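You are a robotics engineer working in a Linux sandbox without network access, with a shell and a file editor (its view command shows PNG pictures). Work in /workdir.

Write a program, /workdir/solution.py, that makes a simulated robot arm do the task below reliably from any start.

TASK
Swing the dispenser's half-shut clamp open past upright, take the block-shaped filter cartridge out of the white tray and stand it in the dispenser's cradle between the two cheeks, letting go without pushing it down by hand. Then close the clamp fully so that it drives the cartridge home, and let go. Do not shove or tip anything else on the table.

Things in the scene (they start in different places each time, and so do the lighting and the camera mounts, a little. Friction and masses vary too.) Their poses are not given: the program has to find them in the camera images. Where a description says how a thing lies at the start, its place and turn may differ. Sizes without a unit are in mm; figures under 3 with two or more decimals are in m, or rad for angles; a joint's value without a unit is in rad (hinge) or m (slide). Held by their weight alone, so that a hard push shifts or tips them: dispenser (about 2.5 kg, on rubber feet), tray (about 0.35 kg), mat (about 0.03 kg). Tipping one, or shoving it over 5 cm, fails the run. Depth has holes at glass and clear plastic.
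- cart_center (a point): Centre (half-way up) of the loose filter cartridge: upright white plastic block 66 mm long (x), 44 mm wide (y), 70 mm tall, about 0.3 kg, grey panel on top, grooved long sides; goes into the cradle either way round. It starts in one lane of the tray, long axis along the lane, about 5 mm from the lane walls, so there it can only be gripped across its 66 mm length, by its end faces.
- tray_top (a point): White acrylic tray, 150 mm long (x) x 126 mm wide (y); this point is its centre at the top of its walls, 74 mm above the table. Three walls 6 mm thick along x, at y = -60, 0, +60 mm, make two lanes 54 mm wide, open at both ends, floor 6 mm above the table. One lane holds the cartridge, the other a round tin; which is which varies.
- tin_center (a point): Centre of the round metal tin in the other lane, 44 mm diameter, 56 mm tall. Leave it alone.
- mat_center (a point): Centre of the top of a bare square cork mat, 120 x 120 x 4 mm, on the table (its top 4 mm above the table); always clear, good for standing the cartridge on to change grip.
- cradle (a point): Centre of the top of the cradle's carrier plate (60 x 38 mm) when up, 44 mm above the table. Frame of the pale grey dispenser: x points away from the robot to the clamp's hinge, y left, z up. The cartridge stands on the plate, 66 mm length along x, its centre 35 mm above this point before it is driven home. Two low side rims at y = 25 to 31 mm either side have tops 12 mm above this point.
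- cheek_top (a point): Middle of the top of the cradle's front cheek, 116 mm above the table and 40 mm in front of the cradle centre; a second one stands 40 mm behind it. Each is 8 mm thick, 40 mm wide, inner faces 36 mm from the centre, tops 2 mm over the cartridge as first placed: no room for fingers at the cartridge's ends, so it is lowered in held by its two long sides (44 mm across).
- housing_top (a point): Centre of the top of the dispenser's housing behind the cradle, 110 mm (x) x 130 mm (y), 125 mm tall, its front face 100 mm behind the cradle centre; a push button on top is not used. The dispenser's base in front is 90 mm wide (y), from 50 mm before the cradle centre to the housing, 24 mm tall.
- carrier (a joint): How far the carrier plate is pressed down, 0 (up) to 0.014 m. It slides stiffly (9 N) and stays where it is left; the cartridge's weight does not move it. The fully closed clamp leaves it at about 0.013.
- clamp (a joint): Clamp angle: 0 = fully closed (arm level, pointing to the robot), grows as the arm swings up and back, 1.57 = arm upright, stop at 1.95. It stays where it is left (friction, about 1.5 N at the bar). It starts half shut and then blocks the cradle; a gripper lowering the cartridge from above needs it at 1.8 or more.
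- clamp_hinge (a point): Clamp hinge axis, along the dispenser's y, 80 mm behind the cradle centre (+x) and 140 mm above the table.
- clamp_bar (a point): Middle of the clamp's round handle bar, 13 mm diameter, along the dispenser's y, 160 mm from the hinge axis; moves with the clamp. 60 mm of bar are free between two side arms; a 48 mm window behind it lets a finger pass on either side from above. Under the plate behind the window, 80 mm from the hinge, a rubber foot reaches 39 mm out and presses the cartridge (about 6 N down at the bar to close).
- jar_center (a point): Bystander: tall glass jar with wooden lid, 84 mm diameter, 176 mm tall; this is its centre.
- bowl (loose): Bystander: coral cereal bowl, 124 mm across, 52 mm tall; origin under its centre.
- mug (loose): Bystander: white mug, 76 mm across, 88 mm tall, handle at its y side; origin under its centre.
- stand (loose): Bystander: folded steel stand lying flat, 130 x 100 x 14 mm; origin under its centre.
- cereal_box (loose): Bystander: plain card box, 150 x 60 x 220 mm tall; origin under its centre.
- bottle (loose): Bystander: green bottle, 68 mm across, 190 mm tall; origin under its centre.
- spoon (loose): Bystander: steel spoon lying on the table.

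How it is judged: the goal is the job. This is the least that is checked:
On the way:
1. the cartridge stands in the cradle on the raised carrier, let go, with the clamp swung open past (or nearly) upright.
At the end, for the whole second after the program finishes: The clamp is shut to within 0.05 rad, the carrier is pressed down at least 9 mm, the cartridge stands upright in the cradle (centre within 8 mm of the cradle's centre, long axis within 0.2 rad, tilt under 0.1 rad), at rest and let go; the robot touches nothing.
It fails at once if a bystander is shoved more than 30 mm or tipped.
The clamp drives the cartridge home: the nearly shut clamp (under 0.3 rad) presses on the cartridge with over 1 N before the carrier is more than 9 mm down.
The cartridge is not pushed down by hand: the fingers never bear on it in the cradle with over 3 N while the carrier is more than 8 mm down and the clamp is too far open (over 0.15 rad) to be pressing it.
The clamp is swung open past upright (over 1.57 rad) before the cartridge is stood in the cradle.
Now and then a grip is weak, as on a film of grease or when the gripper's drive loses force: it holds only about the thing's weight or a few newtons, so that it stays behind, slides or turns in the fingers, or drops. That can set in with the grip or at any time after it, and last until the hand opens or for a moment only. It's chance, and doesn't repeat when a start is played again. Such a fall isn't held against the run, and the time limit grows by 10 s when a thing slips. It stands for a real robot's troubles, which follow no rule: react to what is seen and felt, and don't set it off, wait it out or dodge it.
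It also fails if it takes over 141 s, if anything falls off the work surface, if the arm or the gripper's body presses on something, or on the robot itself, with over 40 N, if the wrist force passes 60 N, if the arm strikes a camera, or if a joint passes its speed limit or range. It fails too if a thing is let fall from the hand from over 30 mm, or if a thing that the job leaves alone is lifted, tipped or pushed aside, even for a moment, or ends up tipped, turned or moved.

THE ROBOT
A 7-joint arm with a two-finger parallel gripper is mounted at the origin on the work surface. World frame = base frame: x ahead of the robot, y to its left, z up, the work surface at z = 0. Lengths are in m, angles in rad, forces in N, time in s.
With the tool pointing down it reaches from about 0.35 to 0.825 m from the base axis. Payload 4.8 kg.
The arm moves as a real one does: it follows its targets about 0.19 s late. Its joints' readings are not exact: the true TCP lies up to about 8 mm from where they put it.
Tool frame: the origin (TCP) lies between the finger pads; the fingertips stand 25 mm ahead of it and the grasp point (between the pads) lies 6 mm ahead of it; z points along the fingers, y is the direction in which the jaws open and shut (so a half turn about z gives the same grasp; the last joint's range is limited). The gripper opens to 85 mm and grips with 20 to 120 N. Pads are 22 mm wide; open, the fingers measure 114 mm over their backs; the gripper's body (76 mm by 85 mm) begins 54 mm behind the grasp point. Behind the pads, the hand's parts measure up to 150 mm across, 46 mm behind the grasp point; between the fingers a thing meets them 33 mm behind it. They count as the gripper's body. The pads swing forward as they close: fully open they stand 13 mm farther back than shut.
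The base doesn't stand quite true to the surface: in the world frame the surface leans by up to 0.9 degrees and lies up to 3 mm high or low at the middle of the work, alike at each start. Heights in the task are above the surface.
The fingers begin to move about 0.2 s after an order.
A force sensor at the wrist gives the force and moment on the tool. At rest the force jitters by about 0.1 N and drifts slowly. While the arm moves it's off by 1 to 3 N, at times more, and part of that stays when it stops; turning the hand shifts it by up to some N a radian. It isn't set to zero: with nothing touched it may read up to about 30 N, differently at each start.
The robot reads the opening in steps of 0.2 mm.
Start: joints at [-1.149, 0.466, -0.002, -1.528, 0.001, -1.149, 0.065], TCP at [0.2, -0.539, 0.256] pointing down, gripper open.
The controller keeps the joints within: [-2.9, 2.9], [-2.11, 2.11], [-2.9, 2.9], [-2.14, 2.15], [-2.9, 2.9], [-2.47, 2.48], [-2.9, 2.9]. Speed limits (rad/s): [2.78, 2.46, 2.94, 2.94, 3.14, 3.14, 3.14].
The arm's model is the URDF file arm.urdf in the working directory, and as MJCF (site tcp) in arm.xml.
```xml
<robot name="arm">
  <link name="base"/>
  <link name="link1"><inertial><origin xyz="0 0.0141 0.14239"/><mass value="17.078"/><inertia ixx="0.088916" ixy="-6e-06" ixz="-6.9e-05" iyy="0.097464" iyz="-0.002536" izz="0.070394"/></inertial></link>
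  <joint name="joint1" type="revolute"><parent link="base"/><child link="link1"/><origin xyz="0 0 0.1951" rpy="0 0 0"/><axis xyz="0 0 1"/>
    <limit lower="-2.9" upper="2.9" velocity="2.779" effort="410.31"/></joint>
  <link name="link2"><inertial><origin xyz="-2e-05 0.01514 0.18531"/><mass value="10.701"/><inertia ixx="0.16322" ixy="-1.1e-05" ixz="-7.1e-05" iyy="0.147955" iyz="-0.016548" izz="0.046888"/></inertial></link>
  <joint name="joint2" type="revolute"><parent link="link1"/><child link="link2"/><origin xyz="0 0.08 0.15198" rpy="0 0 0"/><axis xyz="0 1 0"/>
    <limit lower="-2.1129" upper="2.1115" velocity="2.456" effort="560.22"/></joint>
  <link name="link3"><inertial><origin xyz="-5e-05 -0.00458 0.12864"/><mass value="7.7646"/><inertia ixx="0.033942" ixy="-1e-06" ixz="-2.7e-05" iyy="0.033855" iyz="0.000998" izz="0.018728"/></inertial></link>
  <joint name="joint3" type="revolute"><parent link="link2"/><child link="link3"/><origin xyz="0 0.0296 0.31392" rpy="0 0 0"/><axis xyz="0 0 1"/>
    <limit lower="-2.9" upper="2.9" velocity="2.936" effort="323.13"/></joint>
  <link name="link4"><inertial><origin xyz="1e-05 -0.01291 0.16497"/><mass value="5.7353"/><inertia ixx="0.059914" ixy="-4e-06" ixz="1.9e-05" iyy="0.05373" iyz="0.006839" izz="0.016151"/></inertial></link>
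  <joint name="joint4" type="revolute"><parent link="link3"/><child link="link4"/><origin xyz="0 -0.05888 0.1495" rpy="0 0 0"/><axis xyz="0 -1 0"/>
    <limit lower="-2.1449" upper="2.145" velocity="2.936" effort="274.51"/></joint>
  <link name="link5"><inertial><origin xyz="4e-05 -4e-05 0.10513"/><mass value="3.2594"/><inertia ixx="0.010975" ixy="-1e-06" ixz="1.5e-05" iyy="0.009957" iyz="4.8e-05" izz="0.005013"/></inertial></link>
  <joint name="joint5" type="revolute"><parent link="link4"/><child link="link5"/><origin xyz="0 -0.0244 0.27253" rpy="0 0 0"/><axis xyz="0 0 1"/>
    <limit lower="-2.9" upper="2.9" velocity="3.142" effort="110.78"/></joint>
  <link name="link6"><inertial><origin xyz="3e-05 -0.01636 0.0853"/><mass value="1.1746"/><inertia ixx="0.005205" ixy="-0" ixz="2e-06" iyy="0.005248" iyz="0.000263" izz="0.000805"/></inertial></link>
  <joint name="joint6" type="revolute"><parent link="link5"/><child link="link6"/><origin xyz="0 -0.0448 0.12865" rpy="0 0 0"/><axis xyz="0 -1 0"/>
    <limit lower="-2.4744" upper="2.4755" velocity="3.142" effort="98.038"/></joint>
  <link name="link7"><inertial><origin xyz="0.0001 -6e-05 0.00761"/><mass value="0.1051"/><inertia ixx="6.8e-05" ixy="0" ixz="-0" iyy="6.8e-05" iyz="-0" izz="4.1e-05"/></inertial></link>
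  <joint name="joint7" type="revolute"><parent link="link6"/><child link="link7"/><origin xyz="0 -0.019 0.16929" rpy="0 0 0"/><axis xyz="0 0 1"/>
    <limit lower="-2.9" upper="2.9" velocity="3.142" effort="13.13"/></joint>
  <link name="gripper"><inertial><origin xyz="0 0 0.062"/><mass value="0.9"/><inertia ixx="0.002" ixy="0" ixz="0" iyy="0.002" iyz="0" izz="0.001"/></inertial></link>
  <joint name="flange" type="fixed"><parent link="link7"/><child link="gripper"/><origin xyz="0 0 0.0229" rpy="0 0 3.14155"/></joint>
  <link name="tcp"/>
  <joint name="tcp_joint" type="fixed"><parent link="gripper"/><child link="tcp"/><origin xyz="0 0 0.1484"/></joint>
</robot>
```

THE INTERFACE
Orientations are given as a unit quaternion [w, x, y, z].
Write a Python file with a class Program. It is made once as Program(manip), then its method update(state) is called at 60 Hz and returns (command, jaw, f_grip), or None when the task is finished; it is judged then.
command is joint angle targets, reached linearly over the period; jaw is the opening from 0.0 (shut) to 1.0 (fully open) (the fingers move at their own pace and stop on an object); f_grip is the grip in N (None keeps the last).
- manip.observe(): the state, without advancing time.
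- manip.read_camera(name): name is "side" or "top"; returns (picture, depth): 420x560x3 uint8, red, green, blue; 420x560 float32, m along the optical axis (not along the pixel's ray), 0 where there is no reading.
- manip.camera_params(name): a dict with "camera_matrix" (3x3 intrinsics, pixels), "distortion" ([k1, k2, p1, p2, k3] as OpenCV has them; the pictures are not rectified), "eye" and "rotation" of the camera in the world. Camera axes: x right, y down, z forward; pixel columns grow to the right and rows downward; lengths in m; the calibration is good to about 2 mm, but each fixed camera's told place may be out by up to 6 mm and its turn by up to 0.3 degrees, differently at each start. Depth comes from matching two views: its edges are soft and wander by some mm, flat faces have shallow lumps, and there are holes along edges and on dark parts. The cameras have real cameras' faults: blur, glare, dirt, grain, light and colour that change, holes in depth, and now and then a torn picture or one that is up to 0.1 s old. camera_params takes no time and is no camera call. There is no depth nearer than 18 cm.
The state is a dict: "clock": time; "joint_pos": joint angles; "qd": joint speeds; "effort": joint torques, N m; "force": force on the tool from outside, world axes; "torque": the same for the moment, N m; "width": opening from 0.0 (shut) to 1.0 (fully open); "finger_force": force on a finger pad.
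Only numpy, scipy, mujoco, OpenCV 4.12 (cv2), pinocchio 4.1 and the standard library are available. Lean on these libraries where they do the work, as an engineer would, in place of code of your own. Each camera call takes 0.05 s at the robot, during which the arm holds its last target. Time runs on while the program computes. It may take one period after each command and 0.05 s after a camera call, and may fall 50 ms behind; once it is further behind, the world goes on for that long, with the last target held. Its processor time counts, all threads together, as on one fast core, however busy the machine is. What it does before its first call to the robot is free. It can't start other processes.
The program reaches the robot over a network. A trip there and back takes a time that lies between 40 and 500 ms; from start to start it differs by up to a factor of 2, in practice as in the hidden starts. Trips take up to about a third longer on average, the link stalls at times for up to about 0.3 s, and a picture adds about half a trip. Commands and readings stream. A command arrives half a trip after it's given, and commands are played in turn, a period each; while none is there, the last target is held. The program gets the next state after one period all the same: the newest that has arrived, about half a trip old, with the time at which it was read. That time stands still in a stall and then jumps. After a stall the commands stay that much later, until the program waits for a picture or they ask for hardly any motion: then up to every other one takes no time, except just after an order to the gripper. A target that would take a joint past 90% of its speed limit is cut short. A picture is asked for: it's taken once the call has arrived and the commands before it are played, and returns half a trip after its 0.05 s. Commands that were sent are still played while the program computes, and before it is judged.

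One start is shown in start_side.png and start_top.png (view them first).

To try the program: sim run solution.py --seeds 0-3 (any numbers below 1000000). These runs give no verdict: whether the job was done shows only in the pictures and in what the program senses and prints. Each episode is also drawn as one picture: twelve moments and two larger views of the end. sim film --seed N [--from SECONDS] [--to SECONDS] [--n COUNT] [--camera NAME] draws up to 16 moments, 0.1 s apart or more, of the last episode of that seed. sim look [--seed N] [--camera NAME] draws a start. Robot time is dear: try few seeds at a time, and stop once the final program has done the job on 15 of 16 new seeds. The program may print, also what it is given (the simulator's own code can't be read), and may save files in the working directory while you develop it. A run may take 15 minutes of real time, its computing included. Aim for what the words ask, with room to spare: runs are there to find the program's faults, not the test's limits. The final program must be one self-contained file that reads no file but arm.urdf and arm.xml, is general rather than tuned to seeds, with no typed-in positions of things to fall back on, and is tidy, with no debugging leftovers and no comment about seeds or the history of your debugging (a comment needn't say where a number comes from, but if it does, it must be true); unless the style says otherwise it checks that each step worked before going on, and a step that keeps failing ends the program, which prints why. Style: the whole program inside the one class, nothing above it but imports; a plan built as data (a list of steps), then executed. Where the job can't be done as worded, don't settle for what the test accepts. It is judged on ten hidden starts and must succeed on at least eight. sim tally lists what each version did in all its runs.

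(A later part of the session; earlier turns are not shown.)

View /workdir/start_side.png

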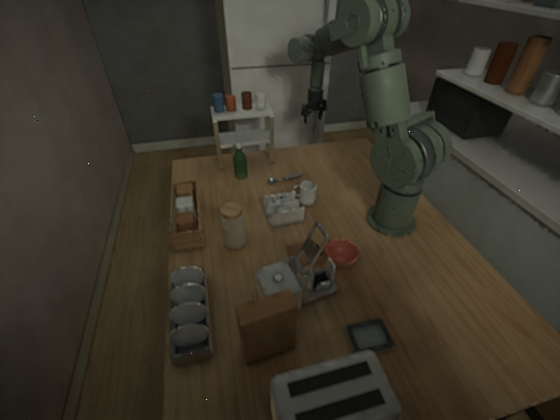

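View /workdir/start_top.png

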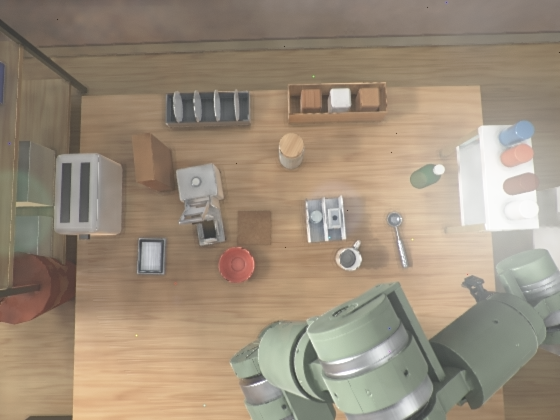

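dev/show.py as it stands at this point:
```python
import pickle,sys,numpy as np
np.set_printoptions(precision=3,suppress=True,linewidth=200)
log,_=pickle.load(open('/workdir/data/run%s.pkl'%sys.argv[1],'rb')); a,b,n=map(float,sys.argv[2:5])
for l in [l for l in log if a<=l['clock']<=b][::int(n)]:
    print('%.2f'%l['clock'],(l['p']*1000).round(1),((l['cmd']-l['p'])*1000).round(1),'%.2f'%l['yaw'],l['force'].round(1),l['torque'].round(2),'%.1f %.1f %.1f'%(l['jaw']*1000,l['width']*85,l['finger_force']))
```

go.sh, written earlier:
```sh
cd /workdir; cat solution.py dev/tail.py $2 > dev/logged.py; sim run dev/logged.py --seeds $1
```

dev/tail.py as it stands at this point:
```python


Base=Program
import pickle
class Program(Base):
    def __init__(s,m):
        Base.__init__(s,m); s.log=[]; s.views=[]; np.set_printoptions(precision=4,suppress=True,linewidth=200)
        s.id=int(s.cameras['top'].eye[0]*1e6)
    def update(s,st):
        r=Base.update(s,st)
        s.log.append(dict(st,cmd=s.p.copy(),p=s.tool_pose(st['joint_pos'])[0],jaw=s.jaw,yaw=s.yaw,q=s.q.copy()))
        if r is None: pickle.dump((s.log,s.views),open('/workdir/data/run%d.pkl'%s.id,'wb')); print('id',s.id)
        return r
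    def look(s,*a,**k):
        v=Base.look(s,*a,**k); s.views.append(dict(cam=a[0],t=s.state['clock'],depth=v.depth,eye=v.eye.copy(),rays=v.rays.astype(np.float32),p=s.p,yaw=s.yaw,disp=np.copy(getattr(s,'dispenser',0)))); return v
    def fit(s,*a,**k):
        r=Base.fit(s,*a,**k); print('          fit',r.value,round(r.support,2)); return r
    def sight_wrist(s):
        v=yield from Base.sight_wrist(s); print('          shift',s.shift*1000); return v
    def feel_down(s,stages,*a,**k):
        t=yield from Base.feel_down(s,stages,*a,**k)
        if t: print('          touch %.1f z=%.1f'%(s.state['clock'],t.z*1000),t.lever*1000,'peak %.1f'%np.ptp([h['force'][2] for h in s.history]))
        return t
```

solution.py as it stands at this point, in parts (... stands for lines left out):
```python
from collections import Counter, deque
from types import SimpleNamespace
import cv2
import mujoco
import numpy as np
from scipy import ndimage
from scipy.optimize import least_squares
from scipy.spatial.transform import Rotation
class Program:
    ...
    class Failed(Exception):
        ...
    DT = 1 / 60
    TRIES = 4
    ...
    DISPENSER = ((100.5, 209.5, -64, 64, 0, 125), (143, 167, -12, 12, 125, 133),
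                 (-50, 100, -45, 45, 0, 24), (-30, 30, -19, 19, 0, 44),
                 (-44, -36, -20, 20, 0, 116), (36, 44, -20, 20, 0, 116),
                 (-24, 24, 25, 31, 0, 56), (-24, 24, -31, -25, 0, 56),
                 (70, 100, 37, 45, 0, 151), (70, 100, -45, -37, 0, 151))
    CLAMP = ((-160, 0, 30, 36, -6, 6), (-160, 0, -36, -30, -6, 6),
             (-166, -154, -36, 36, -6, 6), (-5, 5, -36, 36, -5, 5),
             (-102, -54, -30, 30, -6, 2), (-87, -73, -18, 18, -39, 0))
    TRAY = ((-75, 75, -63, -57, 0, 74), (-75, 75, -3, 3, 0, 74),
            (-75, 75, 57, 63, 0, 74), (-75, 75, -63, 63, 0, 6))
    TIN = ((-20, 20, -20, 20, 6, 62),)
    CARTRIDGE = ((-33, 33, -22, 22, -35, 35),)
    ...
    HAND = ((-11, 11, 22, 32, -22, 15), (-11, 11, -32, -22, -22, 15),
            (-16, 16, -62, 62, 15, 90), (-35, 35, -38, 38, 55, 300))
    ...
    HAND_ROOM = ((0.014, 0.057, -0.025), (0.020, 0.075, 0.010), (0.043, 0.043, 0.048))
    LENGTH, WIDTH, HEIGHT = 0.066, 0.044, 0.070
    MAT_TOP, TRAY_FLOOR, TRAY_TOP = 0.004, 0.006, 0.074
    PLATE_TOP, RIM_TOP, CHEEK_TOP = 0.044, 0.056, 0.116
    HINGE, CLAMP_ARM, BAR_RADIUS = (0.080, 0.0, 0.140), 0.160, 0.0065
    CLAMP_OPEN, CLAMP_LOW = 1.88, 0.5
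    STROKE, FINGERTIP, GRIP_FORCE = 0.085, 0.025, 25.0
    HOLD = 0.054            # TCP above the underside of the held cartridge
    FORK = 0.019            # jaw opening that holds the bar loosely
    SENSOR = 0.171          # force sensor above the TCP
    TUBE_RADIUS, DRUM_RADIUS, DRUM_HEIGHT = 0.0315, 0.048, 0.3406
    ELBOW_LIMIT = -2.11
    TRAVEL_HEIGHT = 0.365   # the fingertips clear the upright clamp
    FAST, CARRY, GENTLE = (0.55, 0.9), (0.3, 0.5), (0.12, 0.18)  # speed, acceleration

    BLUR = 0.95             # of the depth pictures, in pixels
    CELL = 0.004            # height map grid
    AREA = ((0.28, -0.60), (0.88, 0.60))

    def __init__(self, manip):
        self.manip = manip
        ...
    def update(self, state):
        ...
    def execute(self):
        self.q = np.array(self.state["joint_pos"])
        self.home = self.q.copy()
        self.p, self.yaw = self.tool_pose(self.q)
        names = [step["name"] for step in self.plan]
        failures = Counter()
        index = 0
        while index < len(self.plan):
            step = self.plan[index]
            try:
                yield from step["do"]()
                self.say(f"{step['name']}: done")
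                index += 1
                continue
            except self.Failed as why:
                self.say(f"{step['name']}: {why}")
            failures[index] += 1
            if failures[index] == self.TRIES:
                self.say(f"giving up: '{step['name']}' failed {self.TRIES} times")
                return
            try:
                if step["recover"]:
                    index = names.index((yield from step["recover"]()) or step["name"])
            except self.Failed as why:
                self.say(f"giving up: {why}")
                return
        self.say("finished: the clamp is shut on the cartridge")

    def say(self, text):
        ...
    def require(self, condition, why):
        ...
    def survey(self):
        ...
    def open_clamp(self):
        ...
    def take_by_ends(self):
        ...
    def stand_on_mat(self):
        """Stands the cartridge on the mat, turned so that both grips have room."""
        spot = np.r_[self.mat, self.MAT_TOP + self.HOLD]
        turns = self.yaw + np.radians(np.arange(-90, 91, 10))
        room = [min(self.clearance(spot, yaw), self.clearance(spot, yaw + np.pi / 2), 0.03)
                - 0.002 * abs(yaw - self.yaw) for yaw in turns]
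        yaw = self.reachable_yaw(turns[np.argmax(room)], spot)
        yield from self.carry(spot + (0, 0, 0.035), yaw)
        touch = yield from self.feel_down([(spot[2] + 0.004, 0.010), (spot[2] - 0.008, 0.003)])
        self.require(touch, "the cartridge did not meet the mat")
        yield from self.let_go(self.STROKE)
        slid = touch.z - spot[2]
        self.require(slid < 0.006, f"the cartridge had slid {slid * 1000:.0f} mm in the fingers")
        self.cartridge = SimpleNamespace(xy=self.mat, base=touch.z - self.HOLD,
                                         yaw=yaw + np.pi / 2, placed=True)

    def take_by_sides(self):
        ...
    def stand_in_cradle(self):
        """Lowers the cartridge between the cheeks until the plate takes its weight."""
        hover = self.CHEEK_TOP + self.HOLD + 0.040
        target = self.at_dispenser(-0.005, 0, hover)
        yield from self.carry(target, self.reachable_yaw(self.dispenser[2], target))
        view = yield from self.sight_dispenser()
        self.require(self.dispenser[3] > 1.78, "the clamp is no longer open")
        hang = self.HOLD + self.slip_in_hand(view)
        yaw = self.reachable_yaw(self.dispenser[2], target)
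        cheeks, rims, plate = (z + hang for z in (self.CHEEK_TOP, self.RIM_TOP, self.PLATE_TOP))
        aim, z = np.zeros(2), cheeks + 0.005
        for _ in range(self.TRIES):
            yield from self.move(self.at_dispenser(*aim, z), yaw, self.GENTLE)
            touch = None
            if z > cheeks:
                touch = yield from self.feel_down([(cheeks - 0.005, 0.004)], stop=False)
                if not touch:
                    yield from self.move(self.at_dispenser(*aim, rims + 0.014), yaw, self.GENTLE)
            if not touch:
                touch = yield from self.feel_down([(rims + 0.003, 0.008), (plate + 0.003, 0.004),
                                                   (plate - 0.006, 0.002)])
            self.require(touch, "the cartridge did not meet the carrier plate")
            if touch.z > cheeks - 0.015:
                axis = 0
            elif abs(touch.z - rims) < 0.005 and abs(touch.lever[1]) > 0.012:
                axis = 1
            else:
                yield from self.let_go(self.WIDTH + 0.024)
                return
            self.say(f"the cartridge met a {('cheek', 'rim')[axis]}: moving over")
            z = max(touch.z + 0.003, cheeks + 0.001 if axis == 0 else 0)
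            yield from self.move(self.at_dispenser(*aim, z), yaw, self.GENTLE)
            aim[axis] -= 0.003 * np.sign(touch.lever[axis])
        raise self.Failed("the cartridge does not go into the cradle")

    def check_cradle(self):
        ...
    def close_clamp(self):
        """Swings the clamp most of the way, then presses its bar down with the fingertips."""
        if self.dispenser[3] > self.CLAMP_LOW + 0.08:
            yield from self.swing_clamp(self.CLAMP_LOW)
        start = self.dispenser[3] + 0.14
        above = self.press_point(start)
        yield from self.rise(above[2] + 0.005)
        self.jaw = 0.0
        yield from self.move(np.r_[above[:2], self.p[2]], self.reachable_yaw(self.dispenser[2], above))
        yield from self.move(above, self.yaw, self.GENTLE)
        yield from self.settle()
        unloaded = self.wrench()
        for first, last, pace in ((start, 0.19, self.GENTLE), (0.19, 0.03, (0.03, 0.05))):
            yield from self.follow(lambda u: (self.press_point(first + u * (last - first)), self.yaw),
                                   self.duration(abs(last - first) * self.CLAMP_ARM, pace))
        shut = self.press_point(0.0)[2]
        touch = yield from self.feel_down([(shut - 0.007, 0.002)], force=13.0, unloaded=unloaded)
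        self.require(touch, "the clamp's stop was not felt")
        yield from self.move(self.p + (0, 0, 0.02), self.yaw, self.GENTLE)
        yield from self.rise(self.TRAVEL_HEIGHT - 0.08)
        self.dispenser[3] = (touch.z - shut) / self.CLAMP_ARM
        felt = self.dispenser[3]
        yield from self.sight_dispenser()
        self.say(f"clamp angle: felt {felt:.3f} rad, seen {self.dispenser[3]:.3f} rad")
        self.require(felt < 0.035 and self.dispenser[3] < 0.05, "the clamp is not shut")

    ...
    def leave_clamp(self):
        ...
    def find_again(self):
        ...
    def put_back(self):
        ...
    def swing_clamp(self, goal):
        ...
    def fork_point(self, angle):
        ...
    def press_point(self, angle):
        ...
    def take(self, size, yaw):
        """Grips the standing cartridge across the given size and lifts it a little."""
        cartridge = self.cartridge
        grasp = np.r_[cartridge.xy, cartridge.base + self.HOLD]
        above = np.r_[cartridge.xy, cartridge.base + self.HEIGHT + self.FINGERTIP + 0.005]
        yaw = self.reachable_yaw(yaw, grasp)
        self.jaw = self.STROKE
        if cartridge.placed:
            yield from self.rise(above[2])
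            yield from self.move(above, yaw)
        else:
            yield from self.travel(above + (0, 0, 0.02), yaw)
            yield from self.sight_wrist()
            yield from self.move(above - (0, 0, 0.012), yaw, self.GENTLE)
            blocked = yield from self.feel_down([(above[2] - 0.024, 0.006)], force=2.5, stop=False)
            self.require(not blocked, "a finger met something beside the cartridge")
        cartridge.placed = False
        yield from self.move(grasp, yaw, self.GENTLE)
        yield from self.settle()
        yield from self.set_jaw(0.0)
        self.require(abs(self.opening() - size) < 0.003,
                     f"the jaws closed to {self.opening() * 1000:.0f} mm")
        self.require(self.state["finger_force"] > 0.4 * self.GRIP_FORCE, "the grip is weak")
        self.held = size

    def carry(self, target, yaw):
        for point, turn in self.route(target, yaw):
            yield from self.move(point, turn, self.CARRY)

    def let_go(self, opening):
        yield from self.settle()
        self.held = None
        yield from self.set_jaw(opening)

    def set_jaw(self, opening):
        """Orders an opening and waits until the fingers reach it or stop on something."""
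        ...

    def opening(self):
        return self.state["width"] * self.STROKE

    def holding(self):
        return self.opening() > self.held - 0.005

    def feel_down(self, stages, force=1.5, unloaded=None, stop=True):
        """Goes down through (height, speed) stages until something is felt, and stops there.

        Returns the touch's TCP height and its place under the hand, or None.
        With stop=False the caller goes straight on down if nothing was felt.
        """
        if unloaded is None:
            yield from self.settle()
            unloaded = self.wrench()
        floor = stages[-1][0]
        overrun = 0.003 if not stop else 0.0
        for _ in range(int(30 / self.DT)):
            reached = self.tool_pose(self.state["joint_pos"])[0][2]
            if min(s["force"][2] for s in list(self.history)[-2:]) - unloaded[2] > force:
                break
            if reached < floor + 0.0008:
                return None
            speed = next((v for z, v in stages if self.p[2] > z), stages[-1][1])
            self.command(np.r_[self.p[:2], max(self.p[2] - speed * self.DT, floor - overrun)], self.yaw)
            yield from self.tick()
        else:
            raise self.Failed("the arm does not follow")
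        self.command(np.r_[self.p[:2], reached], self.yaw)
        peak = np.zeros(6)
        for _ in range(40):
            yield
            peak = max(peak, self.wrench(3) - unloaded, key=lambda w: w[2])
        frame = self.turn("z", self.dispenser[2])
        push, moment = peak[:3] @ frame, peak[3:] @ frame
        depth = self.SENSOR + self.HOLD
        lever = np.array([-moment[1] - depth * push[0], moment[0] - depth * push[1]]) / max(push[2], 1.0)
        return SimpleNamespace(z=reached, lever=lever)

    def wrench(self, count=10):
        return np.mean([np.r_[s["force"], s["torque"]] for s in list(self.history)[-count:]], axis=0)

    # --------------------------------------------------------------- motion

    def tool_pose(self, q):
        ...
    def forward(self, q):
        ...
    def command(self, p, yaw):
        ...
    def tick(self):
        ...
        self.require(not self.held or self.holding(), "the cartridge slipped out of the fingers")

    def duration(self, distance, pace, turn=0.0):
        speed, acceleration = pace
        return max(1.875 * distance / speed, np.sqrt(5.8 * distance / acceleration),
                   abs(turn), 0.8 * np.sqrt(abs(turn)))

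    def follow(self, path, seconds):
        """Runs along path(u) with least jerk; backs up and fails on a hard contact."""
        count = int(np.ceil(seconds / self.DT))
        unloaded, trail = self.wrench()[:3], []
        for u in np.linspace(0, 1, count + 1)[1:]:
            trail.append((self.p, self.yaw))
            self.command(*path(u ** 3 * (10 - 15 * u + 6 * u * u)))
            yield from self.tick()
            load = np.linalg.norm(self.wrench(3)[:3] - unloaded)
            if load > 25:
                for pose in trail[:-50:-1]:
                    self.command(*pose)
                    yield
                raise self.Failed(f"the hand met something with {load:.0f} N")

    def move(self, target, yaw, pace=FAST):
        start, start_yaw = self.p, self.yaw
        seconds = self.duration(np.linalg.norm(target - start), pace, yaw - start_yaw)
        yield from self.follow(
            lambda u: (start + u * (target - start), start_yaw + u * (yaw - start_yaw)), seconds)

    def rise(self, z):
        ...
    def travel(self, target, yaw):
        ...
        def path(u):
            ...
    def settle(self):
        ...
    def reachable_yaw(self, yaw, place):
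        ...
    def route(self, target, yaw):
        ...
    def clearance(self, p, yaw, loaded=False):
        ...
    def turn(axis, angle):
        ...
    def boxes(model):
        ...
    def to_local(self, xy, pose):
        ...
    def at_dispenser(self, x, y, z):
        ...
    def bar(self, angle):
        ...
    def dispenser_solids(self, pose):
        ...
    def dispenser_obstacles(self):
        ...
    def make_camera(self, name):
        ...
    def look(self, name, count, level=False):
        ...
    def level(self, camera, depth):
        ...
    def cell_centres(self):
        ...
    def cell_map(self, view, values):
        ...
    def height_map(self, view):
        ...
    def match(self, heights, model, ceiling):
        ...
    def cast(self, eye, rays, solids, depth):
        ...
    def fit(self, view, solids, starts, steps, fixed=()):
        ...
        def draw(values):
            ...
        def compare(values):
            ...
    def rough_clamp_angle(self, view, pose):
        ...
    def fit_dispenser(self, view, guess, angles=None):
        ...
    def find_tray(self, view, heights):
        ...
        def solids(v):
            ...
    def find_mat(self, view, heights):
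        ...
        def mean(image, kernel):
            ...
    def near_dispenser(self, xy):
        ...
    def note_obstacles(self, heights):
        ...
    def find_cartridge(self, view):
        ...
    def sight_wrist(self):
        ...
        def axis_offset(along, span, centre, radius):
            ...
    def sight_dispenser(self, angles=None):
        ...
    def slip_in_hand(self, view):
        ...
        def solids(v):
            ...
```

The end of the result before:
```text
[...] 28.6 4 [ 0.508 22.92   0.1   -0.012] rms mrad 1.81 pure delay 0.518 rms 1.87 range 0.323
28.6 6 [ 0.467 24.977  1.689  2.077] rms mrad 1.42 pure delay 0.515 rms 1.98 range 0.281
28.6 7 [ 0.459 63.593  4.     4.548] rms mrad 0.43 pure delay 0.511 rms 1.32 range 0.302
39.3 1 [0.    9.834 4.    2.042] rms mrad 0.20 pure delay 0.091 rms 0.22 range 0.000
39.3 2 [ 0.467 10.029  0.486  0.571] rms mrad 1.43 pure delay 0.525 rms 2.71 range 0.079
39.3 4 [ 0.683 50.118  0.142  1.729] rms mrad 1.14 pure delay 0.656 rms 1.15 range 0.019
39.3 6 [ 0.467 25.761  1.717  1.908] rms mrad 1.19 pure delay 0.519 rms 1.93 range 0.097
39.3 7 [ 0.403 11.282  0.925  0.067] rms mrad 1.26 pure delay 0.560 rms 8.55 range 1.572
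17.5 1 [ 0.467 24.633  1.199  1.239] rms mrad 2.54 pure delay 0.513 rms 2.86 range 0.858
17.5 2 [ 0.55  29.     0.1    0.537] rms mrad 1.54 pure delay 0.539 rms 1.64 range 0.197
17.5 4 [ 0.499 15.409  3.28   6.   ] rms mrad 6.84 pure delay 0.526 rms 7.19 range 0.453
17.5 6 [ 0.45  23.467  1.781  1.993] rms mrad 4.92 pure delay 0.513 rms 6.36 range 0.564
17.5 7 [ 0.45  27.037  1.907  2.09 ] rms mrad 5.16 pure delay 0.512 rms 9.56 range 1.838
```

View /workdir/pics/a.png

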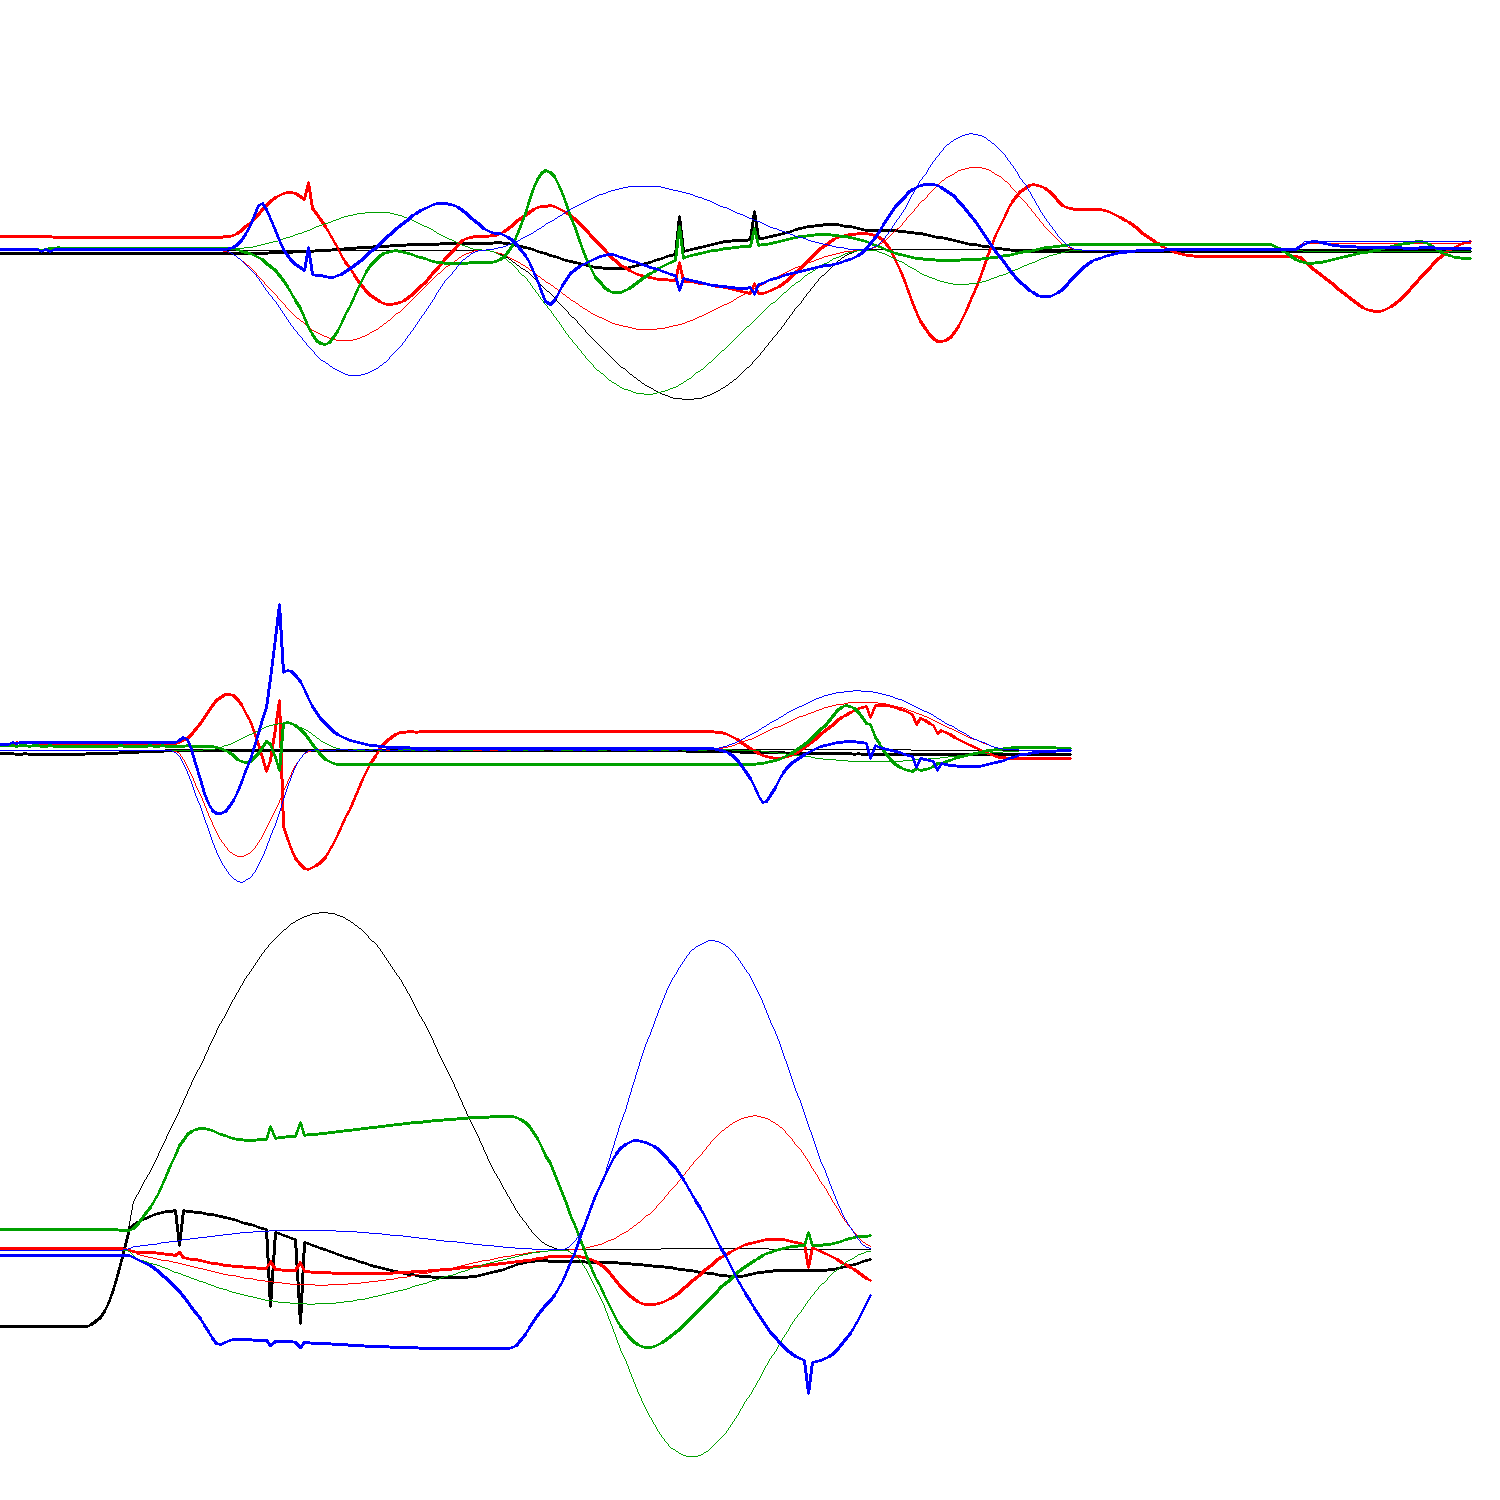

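```bash
cd /workdir; python dev/show.py 354593 22 38 14 | cut -c1-95
```

```text
22.74 [591.6 194.8 125.6] [0.5 0.  0.4] 0.95 [ -1.1  -2.9 -14.4] [ 0.15  0.16 -0.05] 85.0 85.0 
22.98 [588.5 196.7 129.1] [ 0.7 -0.1 -1.6] 0.95 [ -1.   -2.8 -14.3] [ 0.17  0.16 -0.05] 85.0 85
23.21 [588.5 196.7 129.1] [  1.6  -0.6 -11.8] 0.95 [ -1.1  -2.8 -14.4] [ 0.15  0.15 -0.05] 85.0
23.44 [589.4 197.  128.5] [  1.8  -1.7 -25. ] 0.95 [ -1.3  -2.8 -14. ] [ 0.15  0.16 -0.07] 85.0
23.68 [589.7 197.1 119.6] [  2.3  -2.2 -24.6] 0.95 [ -1.1  -2.3 -13.9] [ 0.15  0.14 -0.03] 85.0
23.91 [590.  197.  104.9] [  2.1  -2.2 -10.9] 0.95 [ -1.5  -2.6 -14.3] [ 0.16  0.14 -0.04] 85.0
24.14 [590.8 196.4  95.4] [ 1.3 -1.6 -1.4] 0.95 [ -0.8  -2.4 -14.2] [ 0.17  0.14 -0.03] 85.0 85
24.37 [592.  195.1  94.2] [ 0.1 -0.3 -0.2] 0.95 [ -1.2  -2.7 -14.3] [ 0.16  0.14 -0.05] 85.0 85
24.61 [592.2 194.9  94.2] [-0.1 -0.1 -1.4] 0.95 [ -1.2  -2.7 -14.4] [ 0.15  0.14 -0.04] 85.0 85
24.84 [592.2 194.9  94.2] [-0.1 -0.1 -2.8] 0.95 [ -1.3  -2.6 -14.3] [ 0.18  0.16 -0.05] 85.0 85
25.07 [592.7 195.1  94. ] [-0.6 -0.3 -4. ] 0.95 [ -1.2  -2.7 -14.4] [ 0.16  0.16 -0.04] 85.0 85
25.31 [591.6 194.7  91.4] [ 0.4  0.1 -2.8] 0.95 [ -1.2  -2.5 -14.9] [ 0.15  0.17 -0.04] 85.0 85
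25.54 [591.9 194.8  90. ] [ 0.2  0.1 -2.8] 0.95 [ -1.5  -2.7 -14.1] [ 0.15  0.15 -0.06] 85.0 85
25.77 [592.3 194.9  89.1] [-0.3 -0.1 -3.3] 0.95 [ -1.3  -2.7 -14.2] [ 0.17  0.15 -0.03] 85.0 85
26.01 [592.1 194.8  87.5] [-0.1 -0.  -3.1] 0.95 [ -1.   -2.5 -14.2] [ 0.16  0.15 -0.04] 85.0 85
26.24 [591.8 194.7  85.9] [ 0.2  0.1 -2.9] 0.95 [ -1.2  -2.7 -14.4] [ 0.17  0.16 -0.03] 85.0 85
26.48 [592.2 194.8  84.7] [-0.1  0.  -3.1] 0.95 [ -1.1  -2.8 -14.5] [ 0.14  0.14 -0.05] 85.0 85
26.71 [592.5 194.9  83.5] [-0.4 -0.1 -3.3] 0.95 [ -1.4  -2.9 -14.5] [ 0.18  0.15 -0.05] 85.0 85
26.94 [591.7 194.6  81.6] [ 0.4  0.2 -2.9] 0.95 [ -1.5  -2.7 -14.4] [ 0.17  0.16 -0.05] 85.0 85
27.18 [592.  194.7  80.4] [ 0.   0.1 -9.8] 0.95 [ -1.2  -2.7 -14.5] [ 0.18  0.16 -0.04] 85.0 85
27.41 [592.5 194.9  79.2] [ -0.4  -0.1 -17.6] 0.95 [ -1.5  -2.8 -14.1] [ 0.16  0.16 -0.06] 85.0
27.64 [592.3 194.8  72.8] [ -0.2   0.1 -12.8] 0.95 [ -1.1  -2.7 -14.4] [ 0.16  0.15 -0.04] 85.0
27.88 [591.5 194.3  62. ] [ 0.6  0.5 -2. ] 0.95 [ -1.5  -2.9 -14.4] [ 0.15  0.14 -0.06] 85.0 85
28.11 [591.7 194.4  59.3] [0.4 0.4 0.7] 0.95 [ -1.1  -2.5 -14.3] [ 0.16  0.16 -0.04] 85.0 85.0 
28.34 [591.9 194.5  59.3] [0.2 0.4 0.7] 0.95 [ -1.1  -2.6 -14.3] [ 0.15  0.16 -0.04] 0.0 85.0 0
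28.57 [591.9 194.5  59.3] [0.2 0.4 0.7] 0.95 [ -1.2  -2.6 -14.2] [ 0.16  0.15 -0.04] 0.0 85.0 0
28.81 [591.9 194.5  59.4] [0.1 0.4 0.6] 0.95 [-3.  -1.5 14.4] [ 0.89  1.15 -0.03] 0.0 65.5 24.4
29.04 [592.  194.5  59.4] [0.1 0.4 0.8] 0.95 [ 0.9 -2.7  1.4] [ 0.29  0.07 -0.04] 0.0 65.5 28.3
29.27 [592.  194.5  59.4] [ 0.1  0.4 14. ] 0.95 [ 1.  -2.7  1.2] [ 0.3   0.06 -0.05] 0.0 65.5 2
29.51 [592.  194.5  59.4] [ 0.1  0.4 48.5] 0.95 [ 0.8 -2.7  1.3] [ 0.29  0.07 -0.06] 0.0 65.5 2
29.74 [589.7 193.7  65.5] [ 2.4  1.1 75.8] 0.95 [ -1.9  -2.3 -18.5] [ 0.14  0.16 -0.05] 0.0 65.
29.98 [588.3 193.5  99.1] [ 3.8  1.3 53.8] 0.95 [ -2.3  -3.9 -18. ] [ 0.15  0.16 -0.04] 0.0 65.
30.21 [593.4 195.8 139. ] [-2.2 -3.7 14. ] 0.95 [ -1.6  -2.  -17.3] [ 0.17  0.14 -0.05] 0.0 65.
30.44 [592.3 195.5 151.7] [ -8.2 -24.8   1.3] 0.95 [ -1.2  -2.7 -17.6] [ 0.17  0.15 -0.06] 0.0 
30.68 [591.9 194.2 152. ] [-22.2 -67.2   1. ] 0.95 [ -1.6  -2.2 -18.1] [ 0.2   0.16 -0.04] 0.0 
30.91 [587.  176.2 152.7] [ -34.7 -102.3    0.3] 0.95 [ -0.7  -2.5 -18. ] [ 0.21  0.12 -0.03] 0
31.14 [572.7 135.3 154.2] [ -34.8 -105.1   -1.2] 0.95 [ -1.   -2.1 -18. ] [ 0.19  0.15 -0.05] 0
31.38 [556.1  83.6 155.2] [-25.2 -74.9  -2.2] 0.95 [ -1.1  -2.8 -17.1] [ 0.14  0.15 -0.05] 0.0 
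31.61 [540.5  37.5 155.4] [-10.5 -31.5  -2.6] 0.95 [ -1.5  -3.4 -18.1] [ 0.1   0.18 -0.05] 0.0 
31.84 [532.   12.4 153.9] [ -2.   -6.4 -13.5] 0.95 [ -1.4  -3.  -18. ] [ 0.1   0.16 -0.03] 0.0 
32.08 [530.2   7.1 152.5] [ -0.2  -1.1 -41.2] 0.95 [ -1.3  -2.5 -17.8] [ 0.17  0.16 -0.03] 0.0 
32.31 [532.6   7.  147.8] [ -2.6  -1.  -54. ] 0.95 [ -0.8  -2.2 -16.5] [ 0.17  0.15 -0.04] 0.0 
32.54 [530.2   6.2 117.2] [ -0.2  -0.2 -24.2] 0.95 [ -1.8  -2.3 -17.6] [ 0.17  0.16 -0.05] 0.0 
32.77 [527.4   5.7  92.5] [2.6 0.3 0.5] 0.95 [ -1.3  -2.7 -18.3] [ 0.16  0.15 -0.04] 0.0 65.5 2
33.01 [529.2   5.8  91.4] [0.8 0.2 1.6] 0.95 [ -1.3  -2.7 -17.9] [ 0.16  0.16 -0.05] 0.0 65.5 2
33.24 [530.2   5.9  92.9] [-0.2  0.1  0.1] 0.95 [ -1.4  -2.8 -17.7] [ 0.16  0.14 -0.06] 0.0 65.
33.48 [530.4   5.9  93.4] [-0.4  0.1 -2.2] 0.95 [ -1.4  -2.6 -17.8] [ 0.17  0.14 -0.06] 0.0 65.
33.71 [530.4   5.9  93.4] [-0.4  0.1 -4.5] 0.95 [ -1.2  -2.7 -17.5] [ 0.17  0.12 -0.04] 0.0 65.
33.94 [530.4   5.9  92.9] [-0.4  0.1 -6.4] 0.95 [ -1.2  -3.  -18. ] [ 0.18  0.18 -0.03] 0.0 65.
34.17 [531.5   6.   91.8] [-1.5  0.  -7.6] 0.95 [ -1.2  -2.6 -17.7] [ 0.17  0.15 -0.02] 0.0 65.
34.41 [529.7   5.8  86.8] [ 0.3  0.2 -5. ] 0.95 [ -1.4  -2.3 -17.7] [ 0.15  0.17 -0.03] 0.0 65.
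34.64 [529.9   5.8  84.5] [ 0.1  0.2 -5. ] 0.95 [ -1.5  -2.5 -17.8] [ 0.17  0.14 -0.04] 0.0 65.
34.88 [530.6   5.8  82.7] [-0.6  0.2 -5.5] 0.95 [ -1.2  -2.8 -17.3] [ 0.18  0.13 -0.03] 0.0 65.
35.11 [529.7   5.8  79.8] [ 0.3  0.2 -4.9] 0.95 [ -1.3  -2.6 -17.9] [ 0.15  0.17 -0.05] 0.0 65.
35.34 [530.3   5.8  77.7] [-0.3  0.2 -5.2] 0.95 [ -1.1  -2.7 -17.8] [ 0.16  0.14 -0.05] 0.0 65.
35.58 [529.7   5.7  75.2] [ 0.3  0.3 -5. ] 0.95 [ -1.5  -2.7 -17.8] [ 0.16  0.18 -0.04] 0.0 65.
35.81 [530.    5.7  72.9] [ 0.   0.3 -5.1] 0.95 [ -1.   -2.6 -17.4] [ 0.16  0.17 -0.04] 0.0 65.
36.04 [530.5   5.7  70.8] [-0.5  0.3 -5.3] 0.95 [ -1.4  -2.3 -17.6] [ 0.16  0.17 -0.05] 0.0 65.
36.27 [529.6   5.7  68.1] [ 0.4  0.3 -5. ] 0.95 [ -1.6  -2.3 -17.8] [ 0.19  0.14 -0.05] 0.0 65.
36.51 [530.1   5.7  66. ] [-0.1  0.3 -4.4] 0.95 [ -1.5  -2.6 -17.6] [ 0.16  0.14 -0.04] 0.0 65.
36.74 [530.5   5.7  63.8] [-0.5  0.3 -3. ] 0.95 [ -1.3  -2.5 -17.3] [ 0.15  0.14 -0.04] 0.0 65.
36.98 [529.5   5.6  61.5] [ 0.5  0.4 -1.3] 0.95 [ -1.3  -2.4 -17.8] [ 0.16  0.15 -0.02] 0.0 65.
37.21 [529.8   5.9  60.9] [ 0.2  0.1 -1.5] 0.95 [ -1.2  -2.5 -17.8] [ 0.17  0.14 -0.03] 0.0 65.
37.44 [529.9   5.9  60.3] [ 0.1  0.1 -1.6] 0.95 [ -1.3  -2.4 -17.7] [ 0.15  0.17 -0.04] 0.0 65.
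37.67 [530.    5.9  59.5] [ 0.   0.1 -1.5] 0.95 [ -1.3  -2.6 -17.5] [ 0.16  0.15 -0.05] 0.0 65.
37.91 [530.1   5.9  58.9] [-0.1  0.1 -1.6] 0.95 [ -1.3  -2.5 -17.3] [ 0.18  0.15 -0.04] 0.0 65.
```

```bash
cd /workdir; python - <<'E'
s=open('solution.py').read()
def between(a,b,new):
    global s
    i=s.index(a); j=s.index(b,i); s=s[:i]+new+s[j:]
def rep(a,b):
    global s
    assert a in s,a
    s=s.replace(a,b)
between("    def feel_down(","    def wrench(",'''    def feel_down(self, stages, force=1.5, unloaded=None):
        """Goes down through (height, speed) stages until something is felt, and backs off it.

        Returns the touch's TCP height and its place under the hand, or None.
        """
        if unloaded is None:
            yield from self.settle()
            unloaded = self.wrench()
        floor, speed = stages[-1][0], 0.0
        for _ in range(int(30 / self.DT)):
            reached = self.tool_pose(self.state["joint_pos"])[0][2]
            if min(s["force"][2] for s in list(self.history)[-2:]) - unloaded[2] > force:
                break
            if reached < floor + 0.001:
                return None
            speed = min(next((v for z, v in stages if self.p[2] > z), stages[-1][1]), speed + 0.02 * self.DT)
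            # The target waits for the readings, so a stalled link cannot drive the arm in deep.
            lowest = max(floor, min(reached - 0.0004 - 0.75 * speed, self.p[2]))
            self.command(np.r_[self.p[:2], max(self.p[2] - speed * self.DT, lowest)], self.yaw)
            yield from self.tick()
        else:
            raise self.Failed("the arm does not follow")
        peak = np.zeros(6)
        for lift in np.interp(np.arange(45), (0, 15, 30), (0.002, 0.002, 0.0005)):
            self.command(np.r_[self.p[:2], reached + lift], self.yaw)
            yield
            peak = max(peak, self.wrench(3) - unloaded, key=lambda w: w[2])
        frame = self.turn("z", self.dispenser[2])
        push, moment = peak[:3] @ frame, peak[3:] @ frame
        depth = self.SENSOR + self.HOLD
        lever = np.array([-moment[1] - depth * push[0], moment[0] - depth * push[1]]) / max(push[2], 1.0)
        return SimpleNamespace(z=reached, lever=lever)

''')
between("    def follow(","    def move(",'''    def follow(self, path, seconds, guarded=True):
        """Runs along path(u) with least jerk; on a hard contact it goes back there and fails."""
        limit = max(self.load() + 12, 28)
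        for u in np.linspace(0, 1, int(np.ceil(seconds / self.DT)) + 1)[1:]:
            self.command(*path(u ** 3 * (10 - 15 * u + 6 * u * u)))
            yield from self.tick()
            if guarded and self.load() > limit:
                why = f"the hand met something with {self.load():.0f} N"
                yield from self.move(*self.tool_pose(self.history[-6]["joint_pos"]), guarded=False)
                raise self.Failed(why)

    def load(self):
        return np.linalg.norm(self.wrench(3)[:3] - self.force_bias)

''')
rep("def move(self, target, yaw, pace=FAST):","def move(self, target, yaw, pace=FAST, guarded=True):")
rep("start_yaw + u * (yaw - start_yaw)), seconds)","start_yaw + u * (yaw - start_yaw)), seconds, guarded)")
rep("""        self.home = self.q.copy()
""","""        self.home, self.force_bias = self.q.copy(), np.array(self.state["force"])
""")
between("        aim, z = np.zeros(2)","            self.require(touch, \"the cartridge did not meet the carrier",'''        aim, z = np.zeros(2), cheeks + 0.005
        for _ in range(self.TRIES):
            yield from self.move(self.at_dispenser(*aim, z), yaw, self.GENTLE)
            touch = yield from self.feel_down([(cheeks - 0.004, 0.003), (rims + 0.003, 0.014),
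                                               (plate + 0.003, 0.004), (plate - 0.006, 0.002)])
''')
between("            z = max(touch.z + 0.003","            aim[axis]",'''            z = touch.z + 0.002
''')
rep("force=2.5, stop=False)","force=2.5)")
rep("""            yield from self.move(above - (0, 0, 0.012), yaw, self.GENTLE)
            blocked = yield from self.feel_down([(above[2] - 0.024, 0.006)], force=2.5)""","""            yield from self.move(above - (0, 0, 0.013), yaw, self.GENTLE)
            blocked = yield from self.feel_down([(above[2] - 0.023, 0.005)], force=2.5)""")
rep("""    def carry(self, target, yaw):
        for point, turn in self.route(target, yaw):
            yield from self.move(point, turn, self.CARRY)""","""    def carry(self, target, yaw):
        \"\"\"Lifts, slowly where there is little room, and takes the cartridge to the target.\"\"\"
        pace = self.SLOW if self.clearance(self.p, self.yaw, loaded=True) < 0.01 else self.CARRY
        for point, turn in self.route(target, yaw):
            yield from self.move(point, turn, pace)
            pace = self.CARRY""")
rep("    FAST, CARRY, GENTLE = (0.55, 0.9), (0.3, 0.5), (0.12, 0.18)  # speed, acceleration\n","    # Paces: speed, acceleration. The arm strays some mm from its path at the quick ones.\n    FAST, CARRY, GENTLE, SLOW = (0.55, 0.9), (0.3, 0.5), (0.12, 0.18), (0.055, 0.06)\n")
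rep("(spot[2] + 0.004, 0.010), (spot[2] - 0.008, 0.003)","(spot[2] + 0.003, 0.009), (spot[2] - 0.008, 0.002)")
rep("(0.19, 0.03, (0.03, 0.05))","(0.19, 0.03, self.SLOW)")
rep("""            yield from self.rise(above[2])
""","""            yield from self.move(above, self.yaw, self.CARRY)
""")
open('solution.py','w').write(s)
E
sed -i "s/depth=v.depth,/depth=v.depth,pic=v.pictures,q=s.q.copy(),shift=s.shift.copy(),tilt=s.tilt.copy(),/" dev/tail.py
cat > dev/diag.py <<'E'

Logged=Program
class Program(Logged):
    def feel_down(s,stages,*a,**k):
        if len(stages)!=4: return (yield from Logged.feel_down(s,stages,*a,**k))
        t=yield from Logged.feel_down(s,stages[:2]+[(stages[2][0]+.002,.004)],*a,**k)
        if t: return t
        R=s.turn('z',s.dispenser[2]); p0=s.p.copy(); out=[]
        for ax in(0,1):
            hits=[]
            for sg in(1,-1):
                yield from s.settle(); f0=s.wrench()[:3]; d=R[:,ax]*sg
                while -(s.wrench(2)[:3]-f0)@d<1.2 and (s.p-p0)@d<.009:
                    s.command(s.p+d*.002/60,s.yaw); yield
                hits.append((s.to_local(s.tool_pose(s.state['joint_pos'])[0][:2],s.dispenser)[ax])*1000)
                yield from s.move(s.p-d*.0035,s.yaw)
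            p0=p0+R[:,ax]*(np.mean(hits)/1000-s.to_local(p0[:2],s.dispenser)[ax]); yield from s.move(p0,s.yaw,s.GENTLE)
            out+=[np.mean(hits),hits[0]-hits[1]]
        print('DIAG centre x %.1f play %.1f  y %.1f play %.1f'%tuple(out),s.dispenser)
        return (yield from Logged.feel_down(s,stages,*a,**k))
E
bash dev/go.sh 2-3 dev/diag.py
```

```text
seed 2: ran (114.2 s, 1.27 s of it while the program computed)
  peaks (forces smoothed over 0.04 s; joint_speed as a share of its limit): {'wrist_N': 23.73, 'joint_speed': 0.57}
  printed:
              fit [ 0.4286 -0.3112 -0.2014  0.6391] 0.96
              fit [ 0.4322 -0.3065 -0.1903  0.6441] 0.95
              fit [ 0.6114  0.219  -0.6249 -0.0025 -0.0303  0.0006] 0.93
       0.0 s  survey: done
              shift [10.7153  5.7629 -1.1986]
              shift [ 9.6502  6.7047 -1.7353]
              fit [ 0.4328 -0.3068 -0.1919  1.9084] 0.98
      17.3 s  open clamp: done
              shift [8.5512 7.6448 1.0122]
      29.2 s  take by the ends: done
              touch 41.9 z=58.8 [-14.7727  11.1197] peak 24.9
      42.7 s  stand on mat: done
      47.8 s  take by the sides: done
              shift [12.7522  6.5407 -1.6999]
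              fit [ 0.434  -0.3076 -0.1888  1.9265] 0.96
              fit [ 0.0017 -0.0039] 0.86
              touch 57.8 z=169.1 [33.0187 -1.8419] peak 15.3
      57.8 s  the cartridge met a cheek: moving over
    DIAG centre x -1.5 play -0.2  y 0.8 play -1.0 [ 0.434  -0.3076 -0.1944  1.924 ]
              touch 81.5 z=103.4 [ 30.0213 -26.8042] peak 5.6
      83.8 s  stand in cradle: done
              shift [ 9.9365  7.7306 -0.1042]
              fit [ 0.4329 -0.3072 -0.1852  1.9199] 0.96
              fit [-0.0006 -0.0035] 0.97
      87.2 s  check cradle: done
              shift [10.8059  6.4558 -1.7043]
              touch 109.0 z=170.5 [ 5.0809 -4.5245] peak 19.3
              shift [10.1786  5.3633 -0.2682]
              fit [ 0.433  -0.3064 -0.1947 -0.0396] 0.93
     112.4 s  clamp angle: felt -0.006 rad, seen -0.042 rad
     112.4 s  close clamp: done
     112.4 s  finished: the clamp is shut on the cartridge
    id 354593
seed 3: ran (124.16 s, 1.27 s of it while the program computed)
  peaks (forces smoothed over 0.04 s; joint_speed as a share of its limit): {'wrist_N': 32.5, 'joint_speed': 0.58}
  printed:
              fit [0.4343 0.3007 0.0343 0.9739] 0.94
              fit [0.4364 0.3058 0.0428 0.9498] 0.93
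              fit [ 0.4224 -0.3125 -0.2214 -0.0084  0.0299 -0.0015] 0.93
       0.0 s  survey: done
              shift [-1.6056  4.7619 -1.8771]
              shift [-2.6347  5.0019 -2.0091]
              fit [0.4361 0.3058 0.0444 1.8974] 0.96
      20.5 s  open clamp: done
              shift [3.6102 1.5349 0.7249]
      33.8 s  take by the ends: done
              touch 47.0 z=59.0 [-8.2924 -6.8543] peak 35.5
      47.8 s  stand on mat: done
      53.1 s  take by the sides: done
              shift [-2.3249  5.2013 -1.5399]
              fit [0.4363 0.3059 0.0451 1.8871] 0.96
              fit [ 0.004  -0.1039] 0.93
              touch 62.4 z=172.7 [30.228   0.8781] peak 20.2
      62.4 s  the cartridge met a cheek: moving over
              touch 66.2 z=171.4 [31.3088 -1.7236] peak 13.2
      66.2 s  the cartridge met a cheek: moving over
    DIAG centre x -4.0 play -0.3  y 0.1 play -0.1 [0.4363 0.3059 0.0408 1.8992]
              touch 90.4 z=102.1 [-0.6144 -7.6179] peak 7.3
      92.9 s  stand in cradle: done
              shift [-2.136   5.018  -1.6598]
              fit [0.4366 0.3054 0.0484 1.897 ] 0.92
              fit [-0.0001 -0.0004] 0.95
      97.0 s  check cradle: done
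              shift [-2.6025  4.9895 -2.0869]
              touch 118.3 z=172.1 [-1.7794  1.8473] peak 21.2
              shift [-2.5331  5.2433 -2.3338]
              fit [ 0.4368  0.3059  0.0439 -0.0057] 0.92
     122.4 s  clamp angle: felt 0.004 rad, seen 0.006 rad
     122.4 s  close clamp: done
     122.4 s  finished: the clamp is shut on the cartridge
    id 367631
seed 2 drawn, picture: /workdir/pics/film_12_2.png
seed 3 drawn, picture: /workdir/pics/film_12_3.png
2 run
```

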